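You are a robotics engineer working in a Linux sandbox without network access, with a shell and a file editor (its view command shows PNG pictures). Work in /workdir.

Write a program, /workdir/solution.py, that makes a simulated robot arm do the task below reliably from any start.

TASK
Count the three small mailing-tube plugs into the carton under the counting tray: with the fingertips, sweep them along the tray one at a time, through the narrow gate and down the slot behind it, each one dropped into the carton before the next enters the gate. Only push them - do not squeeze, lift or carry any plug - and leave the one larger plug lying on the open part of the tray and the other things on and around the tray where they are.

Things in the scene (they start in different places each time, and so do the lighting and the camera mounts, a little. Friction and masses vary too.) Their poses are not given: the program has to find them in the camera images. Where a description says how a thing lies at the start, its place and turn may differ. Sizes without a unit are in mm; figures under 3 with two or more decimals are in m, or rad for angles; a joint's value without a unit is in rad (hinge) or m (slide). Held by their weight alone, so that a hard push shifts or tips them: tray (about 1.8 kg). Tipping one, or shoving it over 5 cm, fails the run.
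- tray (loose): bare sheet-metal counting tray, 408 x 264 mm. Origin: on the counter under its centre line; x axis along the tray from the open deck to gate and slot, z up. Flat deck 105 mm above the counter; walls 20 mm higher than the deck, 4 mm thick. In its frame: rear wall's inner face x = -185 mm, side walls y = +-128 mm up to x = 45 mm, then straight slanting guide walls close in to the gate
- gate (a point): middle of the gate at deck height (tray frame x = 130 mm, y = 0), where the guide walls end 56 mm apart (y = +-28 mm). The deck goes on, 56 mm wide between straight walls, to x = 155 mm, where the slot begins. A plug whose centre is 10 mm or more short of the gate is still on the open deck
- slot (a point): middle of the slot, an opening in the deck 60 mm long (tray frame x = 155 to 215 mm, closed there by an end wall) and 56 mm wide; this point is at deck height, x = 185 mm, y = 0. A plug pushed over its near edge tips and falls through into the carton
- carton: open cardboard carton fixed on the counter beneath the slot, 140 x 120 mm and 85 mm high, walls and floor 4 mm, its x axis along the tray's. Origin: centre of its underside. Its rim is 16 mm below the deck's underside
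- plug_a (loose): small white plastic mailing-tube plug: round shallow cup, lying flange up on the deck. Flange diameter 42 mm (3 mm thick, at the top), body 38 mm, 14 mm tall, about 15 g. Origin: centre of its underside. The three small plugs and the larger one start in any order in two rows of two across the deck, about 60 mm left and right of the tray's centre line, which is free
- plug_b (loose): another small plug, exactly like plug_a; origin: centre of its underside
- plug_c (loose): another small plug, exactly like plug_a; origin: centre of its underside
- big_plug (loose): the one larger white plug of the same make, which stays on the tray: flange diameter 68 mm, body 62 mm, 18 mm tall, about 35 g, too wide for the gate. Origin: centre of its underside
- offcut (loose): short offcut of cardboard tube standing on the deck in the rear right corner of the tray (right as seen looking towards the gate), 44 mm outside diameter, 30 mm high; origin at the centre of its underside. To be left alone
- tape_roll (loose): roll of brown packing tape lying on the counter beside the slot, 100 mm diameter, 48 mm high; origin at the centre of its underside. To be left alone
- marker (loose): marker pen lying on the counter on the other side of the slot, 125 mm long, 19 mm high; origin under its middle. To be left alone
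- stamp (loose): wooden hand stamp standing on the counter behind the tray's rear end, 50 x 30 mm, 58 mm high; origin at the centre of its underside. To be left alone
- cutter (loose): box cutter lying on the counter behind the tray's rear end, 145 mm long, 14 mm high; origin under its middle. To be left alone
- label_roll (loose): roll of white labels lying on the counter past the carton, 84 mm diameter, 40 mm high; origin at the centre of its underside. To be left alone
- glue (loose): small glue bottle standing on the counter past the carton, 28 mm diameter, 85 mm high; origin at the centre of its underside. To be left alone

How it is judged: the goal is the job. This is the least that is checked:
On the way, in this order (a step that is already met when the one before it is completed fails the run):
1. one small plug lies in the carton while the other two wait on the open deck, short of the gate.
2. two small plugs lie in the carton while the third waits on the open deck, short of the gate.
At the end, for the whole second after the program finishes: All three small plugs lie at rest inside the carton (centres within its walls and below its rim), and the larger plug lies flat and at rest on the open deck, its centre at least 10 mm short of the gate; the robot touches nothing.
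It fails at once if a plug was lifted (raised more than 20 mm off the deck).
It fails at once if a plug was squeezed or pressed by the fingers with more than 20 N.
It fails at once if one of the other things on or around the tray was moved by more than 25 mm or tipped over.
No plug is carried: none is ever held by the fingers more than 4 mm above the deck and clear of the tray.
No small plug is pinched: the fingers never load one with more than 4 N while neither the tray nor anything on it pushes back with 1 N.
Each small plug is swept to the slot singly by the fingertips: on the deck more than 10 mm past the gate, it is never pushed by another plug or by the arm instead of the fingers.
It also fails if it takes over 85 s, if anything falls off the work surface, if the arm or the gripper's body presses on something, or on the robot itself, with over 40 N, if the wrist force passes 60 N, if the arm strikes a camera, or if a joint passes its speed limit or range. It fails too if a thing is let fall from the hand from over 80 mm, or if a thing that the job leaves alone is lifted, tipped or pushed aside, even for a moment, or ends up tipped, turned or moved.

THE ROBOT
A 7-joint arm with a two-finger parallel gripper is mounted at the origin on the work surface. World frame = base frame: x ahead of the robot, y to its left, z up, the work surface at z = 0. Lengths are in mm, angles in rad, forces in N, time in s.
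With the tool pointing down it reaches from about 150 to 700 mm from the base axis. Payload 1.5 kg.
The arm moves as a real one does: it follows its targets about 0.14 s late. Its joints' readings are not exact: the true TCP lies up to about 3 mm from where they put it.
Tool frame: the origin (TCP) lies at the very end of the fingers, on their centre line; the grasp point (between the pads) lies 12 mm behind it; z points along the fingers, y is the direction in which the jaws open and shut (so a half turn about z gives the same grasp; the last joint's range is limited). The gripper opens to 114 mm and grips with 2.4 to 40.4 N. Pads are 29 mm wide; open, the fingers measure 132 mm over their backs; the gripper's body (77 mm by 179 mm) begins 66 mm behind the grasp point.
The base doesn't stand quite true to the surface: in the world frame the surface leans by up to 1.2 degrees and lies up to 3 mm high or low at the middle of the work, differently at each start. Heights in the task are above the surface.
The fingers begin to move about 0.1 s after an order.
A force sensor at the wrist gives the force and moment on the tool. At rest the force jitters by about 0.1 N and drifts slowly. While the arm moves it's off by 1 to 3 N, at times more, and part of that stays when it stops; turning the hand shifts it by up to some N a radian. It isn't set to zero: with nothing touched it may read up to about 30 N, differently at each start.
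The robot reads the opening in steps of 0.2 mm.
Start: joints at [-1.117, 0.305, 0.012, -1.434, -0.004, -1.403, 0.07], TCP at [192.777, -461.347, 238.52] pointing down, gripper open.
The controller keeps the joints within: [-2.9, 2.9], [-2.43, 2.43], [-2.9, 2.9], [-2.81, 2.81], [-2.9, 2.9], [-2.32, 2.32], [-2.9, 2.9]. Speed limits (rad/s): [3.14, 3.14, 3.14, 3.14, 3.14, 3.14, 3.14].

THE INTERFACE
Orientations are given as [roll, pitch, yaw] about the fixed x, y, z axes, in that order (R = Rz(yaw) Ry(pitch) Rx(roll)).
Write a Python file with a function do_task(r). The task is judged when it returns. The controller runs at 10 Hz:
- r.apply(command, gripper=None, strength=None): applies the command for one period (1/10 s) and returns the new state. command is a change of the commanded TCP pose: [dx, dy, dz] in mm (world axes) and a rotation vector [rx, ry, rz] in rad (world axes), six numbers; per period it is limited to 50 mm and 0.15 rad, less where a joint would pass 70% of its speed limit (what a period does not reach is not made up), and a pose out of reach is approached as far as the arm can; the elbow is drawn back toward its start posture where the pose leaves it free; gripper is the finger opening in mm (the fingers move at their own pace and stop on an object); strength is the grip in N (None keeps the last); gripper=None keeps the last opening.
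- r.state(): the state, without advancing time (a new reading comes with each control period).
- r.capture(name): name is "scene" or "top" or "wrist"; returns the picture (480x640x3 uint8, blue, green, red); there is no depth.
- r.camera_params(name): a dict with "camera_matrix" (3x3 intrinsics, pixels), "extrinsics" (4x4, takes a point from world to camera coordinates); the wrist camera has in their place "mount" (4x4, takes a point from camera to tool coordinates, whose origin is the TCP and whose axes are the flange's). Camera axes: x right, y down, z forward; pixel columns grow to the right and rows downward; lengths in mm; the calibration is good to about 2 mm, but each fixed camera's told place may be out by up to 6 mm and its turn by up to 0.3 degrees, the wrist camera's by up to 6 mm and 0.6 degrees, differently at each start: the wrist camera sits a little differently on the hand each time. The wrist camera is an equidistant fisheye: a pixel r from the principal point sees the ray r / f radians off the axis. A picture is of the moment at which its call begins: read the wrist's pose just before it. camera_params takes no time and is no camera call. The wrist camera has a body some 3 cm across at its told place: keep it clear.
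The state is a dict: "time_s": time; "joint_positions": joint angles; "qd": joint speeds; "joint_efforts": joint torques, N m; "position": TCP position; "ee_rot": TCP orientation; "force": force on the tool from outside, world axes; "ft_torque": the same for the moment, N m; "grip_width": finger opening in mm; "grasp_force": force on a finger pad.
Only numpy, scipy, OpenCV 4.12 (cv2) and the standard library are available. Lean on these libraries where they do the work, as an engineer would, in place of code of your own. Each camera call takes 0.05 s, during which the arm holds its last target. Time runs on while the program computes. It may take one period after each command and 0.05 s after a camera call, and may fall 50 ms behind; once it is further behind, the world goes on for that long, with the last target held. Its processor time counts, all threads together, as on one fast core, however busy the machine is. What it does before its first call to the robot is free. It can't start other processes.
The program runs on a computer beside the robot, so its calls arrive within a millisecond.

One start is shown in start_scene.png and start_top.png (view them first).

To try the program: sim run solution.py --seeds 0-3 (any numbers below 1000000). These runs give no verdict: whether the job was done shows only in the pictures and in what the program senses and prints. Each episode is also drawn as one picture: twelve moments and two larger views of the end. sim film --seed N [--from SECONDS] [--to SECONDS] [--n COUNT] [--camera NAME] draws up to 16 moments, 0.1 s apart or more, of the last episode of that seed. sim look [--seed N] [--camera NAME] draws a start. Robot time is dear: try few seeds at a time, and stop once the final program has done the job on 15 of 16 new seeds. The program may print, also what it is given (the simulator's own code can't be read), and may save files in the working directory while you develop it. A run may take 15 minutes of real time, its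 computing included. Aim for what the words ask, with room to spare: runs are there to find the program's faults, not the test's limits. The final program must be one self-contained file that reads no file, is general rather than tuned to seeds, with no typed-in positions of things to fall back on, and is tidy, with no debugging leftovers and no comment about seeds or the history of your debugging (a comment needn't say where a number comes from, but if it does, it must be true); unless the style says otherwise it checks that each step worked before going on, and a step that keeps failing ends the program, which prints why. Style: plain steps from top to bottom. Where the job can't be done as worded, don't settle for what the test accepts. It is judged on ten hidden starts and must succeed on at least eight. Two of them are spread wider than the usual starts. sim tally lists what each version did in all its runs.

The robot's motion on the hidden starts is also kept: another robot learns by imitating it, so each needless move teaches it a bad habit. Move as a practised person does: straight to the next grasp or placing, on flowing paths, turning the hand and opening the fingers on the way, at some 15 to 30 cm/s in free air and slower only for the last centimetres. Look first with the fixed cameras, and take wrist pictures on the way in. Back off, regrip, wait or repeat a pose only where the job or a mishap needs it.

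View /workdir/start_scene.png

View /workdir/start_top.png

```bash
cd /workdir; ls -la; sim --help; nproc; python3 -c "import cv2,scipy,sys;print(cv2.__version__,scipy.__version__,sys.version)"
```

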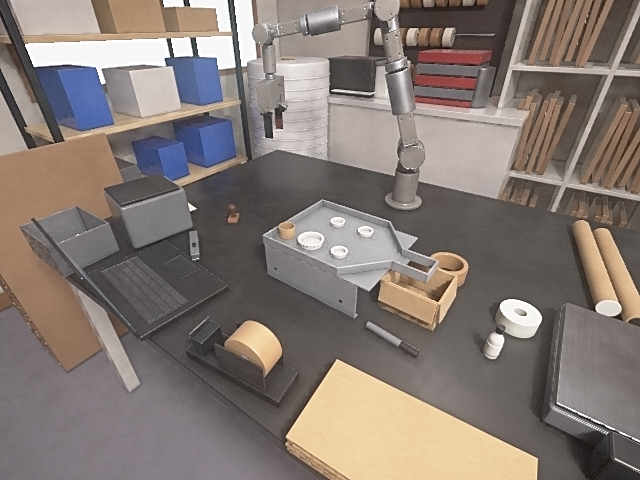

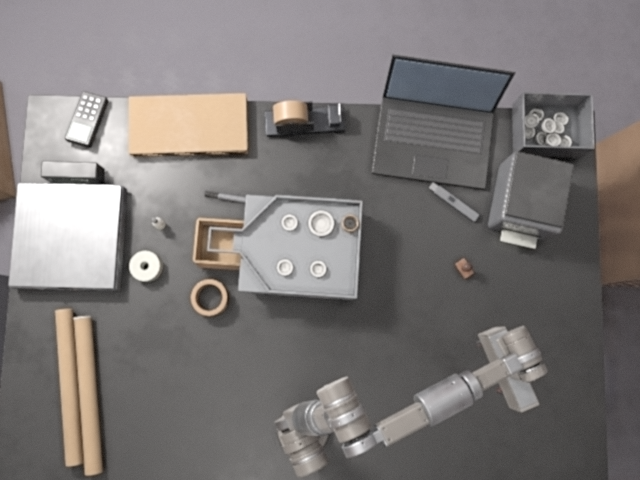

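```text
total 816
drwxr-xr-x  3 agent agent   4096 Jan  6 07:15 .
drwxr-xr-x 23 root  root    4096 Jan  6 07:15 ..
drwxr-xr-x  2 agent agent   4096 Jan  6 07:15 pics
-rw-r--r--  1 agent agent 456545 Jan  1  1970 start_scene.png
-rw-r--r--  1 agent agent 361921 Jan  1  1970 start_top.png
usage: sim [-h] {run,look,film,tally} ...

positional arguments:
  {run,look,film,tally}

options:
  -h, --help            show this help message and exit
4
4.12.0 1.16.1 3.13.15 (main, Aug  5 2026, 12:25:43) [GCC 15.3.0]
```

```bash
cd /workdir; sim run --help; sim look --help; sim film --help; sim tally --help; ls pics
cat > probe.py <<'E'
import numpy as np, cv2, pickle, time, os
def do_task(r):
    s=r.state(); print(s)
    d={'s':s}
    for n in ['scene','top','wrist']:
        d[n]=r.capture(n); d[n+'_p']=r.camera_params(n); print(n,d[n+'_p'])
    k=len([f for f in os.listdir('.') if f.startswith('probe_')])
    pickle.dump(d,open('probe_%d.pkl'%int(time.time()*1000),'wb'))
E
sim run probe.py --seeds 0; ls . pics
```

```text
usage: sim run [-h] [--seeds SEEDS] [--film] program

positional arguments:
  program

options:
  -h, --help     show this help message and exit
  --seeds SEEDS
  --film
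usage: sim look [-h] [--seed SEED] [--camera CAMERA]

options:
  -h, --help       show this help message and exit
  --seed SEED
  --camera CAMERA
usage: sim film [-h] [--seed SEED] [--from START] [--to STOP] [--n N]
                [--camera CAMERA]

options:
  -h, --help       show this help message and exit
  --seed SEED
  --from START
  --to STOP
  --n N
  --camera CAMERA
usage: sim tally [-h] [program]

positional arguments:
  program

options:
  -h, --help  show this help message and exit
seed 0: ran (1.45 s)
  peaks (forces smoothed over 0.04 s; joint_speed as a share of its limit): {'wrist_N': 0.63, 'joint_speed': 0.01}
  printed:
    {'time_s': 0.0, 'joint_positions': array([-1.11506546e+00,  3.09279195e-01,  1.45012345e-02, -1.43869181e+00,
           -8.65783617e-04, -1.40129092e+00,  6.81859047e-02]), 'qd': array([ 0.00201326, -0.00493556,  0.00637693,  0.00190477, -0.00532774,
            0.00438263,  0.00131966]), 'joint_efforts': array([-8.04430530e-02, -1.50647161e+01, -5.13030905e-01,  8.32767388e+00,
           -3.51257115e-01, -1.86174405e-03,  3.79382245e-03]), 'position': array([ 195.20547447, -459.0949345 ,  234.38719261]), 'ee_rot': array([-3.13855985,  0.00786304, -1.16925998]), 'force': array([ 2.73692504,  5.04169424, -8.43088809]), 'ft_torque': array([ 0.15672566, -0.01474294,  0.03948617]), 'grasp_force': 0.0, 'grip_width': 114.234}
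    scene {'camera_matrix': array([[333.34821834,   0.        , 314.63425779],
           [  0.        , 333.34821834, 239.61681592],
           [  0.        ,   0.        ,   1.        ]]), 'extrinsics': array([[-5.76143792e-01,  8.17154028e-01,  1.78220403e-02,
             3.21065792e+02],
           [ 4.51115426e-01,  3.36095668e-01, -8.26761498e-01,
            -1.61280190e+02],
           [-6.81581399e-01, -4.68293707e-01, -5.62270220e-01,
             1.30677238e+03],
           [ 0.00000000e+00,  0.00000000e+00,  0.00000000e+00,
             1.00000000e+00]])}
    top {'camera_matrix': array([[647.44058846,   0.        , 321.32349811],
           [  0.        , 647.44058846, 234.20608315],
           [  0.        ,   0.        ,   1.        ]]), 'extrinsics': array([[-7.32668064e-03, -9.99917190e-01, -1.05798458e-02,
            -3.30094330e+01],
           [-9.89729368e-01,  8.76174186e-03, -1.42684999e-01,
             5.48024665e+02],
           [ 1.42765881e-01,  9.42577669e-03, -9.89711603e-01,
             1.78680698e+03],
           [ 0.00000000e+00,  0.00000000e+00,  0.00000000e+00,
             1.00000000e+00]])}
    wrist {'camera_matrix': array([[371.64829954,   0.        , 324.10833325],
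           [  0.        , 371.64829954, 233.25300577],
           [  0.        ,   0.        ,   1.        ]]), 'mount': array([[ 5.28125653e-04, -9.66400306e-01, -2.57041183e-01,
             7.26235379e+01],
           [ 9.99999257e-01,  7.92708275e-04, -9.25720365e-04,
             3.99128312e+00],
           [ 1.09837512e-03, -2.57040503e-01,  9.66400007e-01,
            -1.63607663e+02],
           [ 0.00000000e+00,  0.00000000e+00,  0.00000000e+00,
             1.00000000e+00]])}
1 run
.:
pics
probe.py
probe_1799219747165.pkl
start_scene.png
start_top.png

pics:
```

```bash
cd /workdir; for s in 1 2 3 4 5 6 7 8; do sim look --seed $s --camera top; done; sim look --seed 0 --camera wrist; ls pics; python3 -c "
import pickle,cv2,glob,numpy as np
d=pickle.load(open(glob.glob('probe_*')[0],'rb'))
a=cv2.resize(d['top'][140:360,160:420],None,fx=4,fy=4,interpolation=cv2.INTER_CUBIC)
cv2.imwrite('a.png',a);cv2.imwrite('w.png',np.hstack([d['wrist'],d['scene']]))
"
```

View /workdir/a.png

View /workdir/w.png

```text
picture: /workdir/pics/look_1.png
picture: /workdir/pics/look_2.png
picture: /workdir/pics/look_3.png
picture: /workdir/pics/look_4.png
picture: /workdir/pics/look_5.png
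picture: /workdir/pics/look_6.png
picture: /workdir/pics/look_7.png
picture: /workdir/pics/look_8.png
picture: /workdir/pics/look_9.png
look_1.png
look_2.png
look_3.png
look_4.png
look_5.png
look_6.png
look_7.png
look_8.png
look_9.png
```

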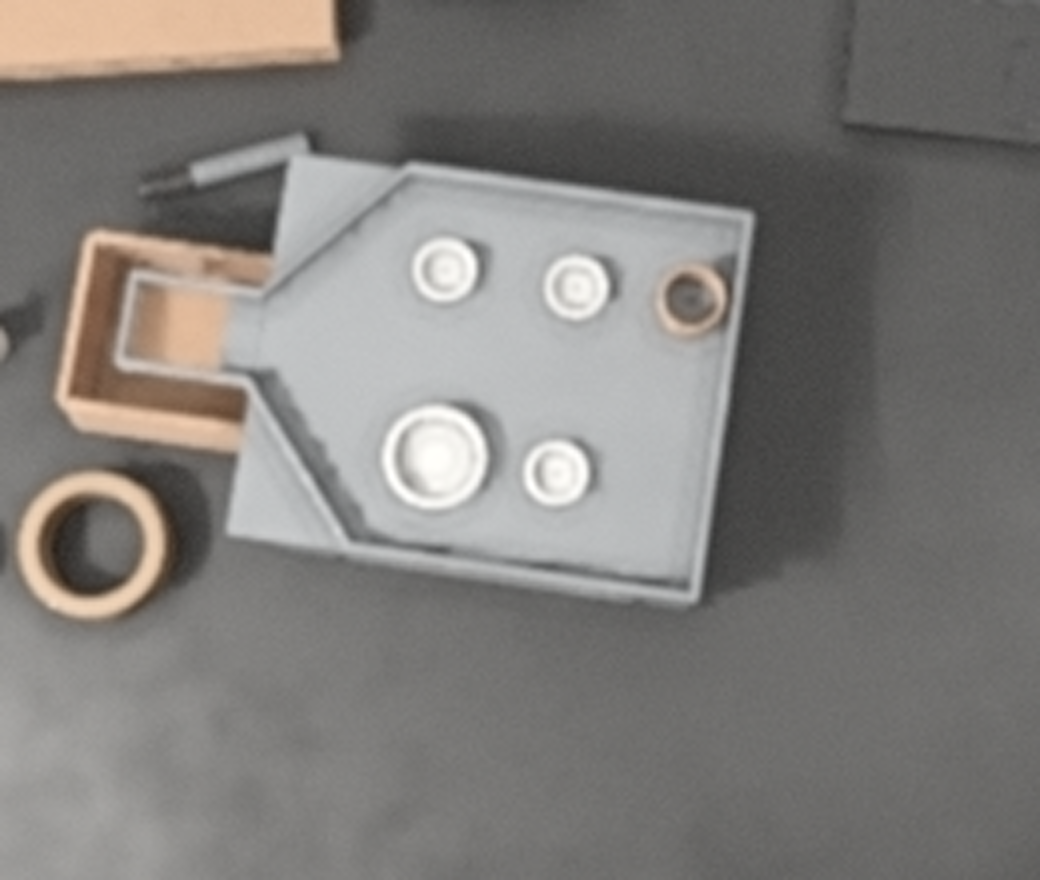

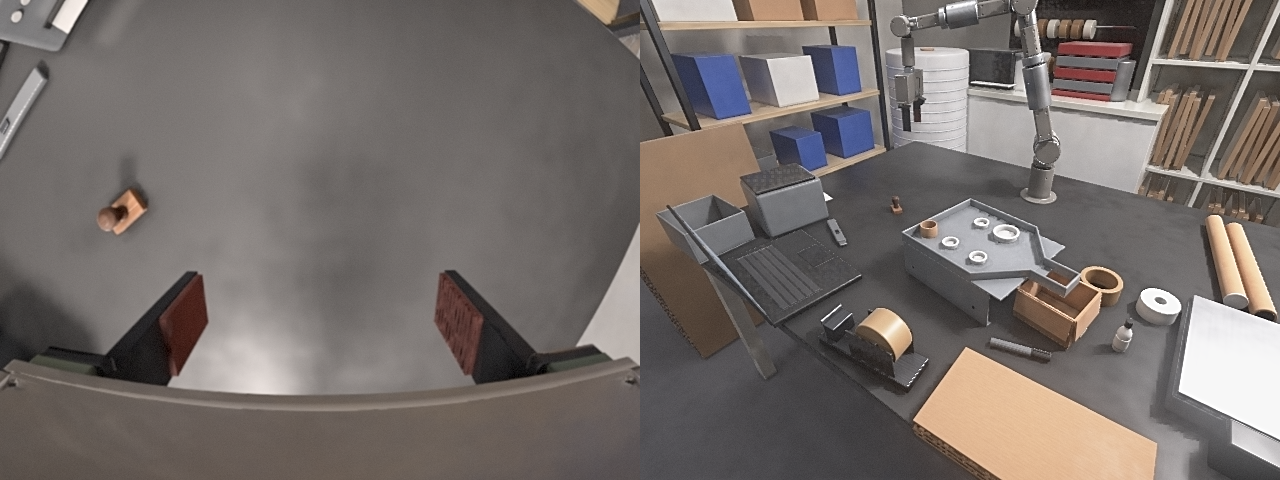

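```bash
cd /workdir; python3 -c "
import cv2,numpy as np
im=[cv2.imread('pics/look_%d.png'%i) for i in range(1,9)]
print(im[0].shape)
im=[cv2.resize(i[120:370,130:440],None,fx=1.6,fy=1.6,interpolation=cv2.INTER_CUBIC) for i in im]
cv2.imwrite('a.png',np.vstack([np.hstack(im[:4]),np.hstack(im[4:])]))
"
```

View /workdir/a.png

```text
(480, 640, 3)
```

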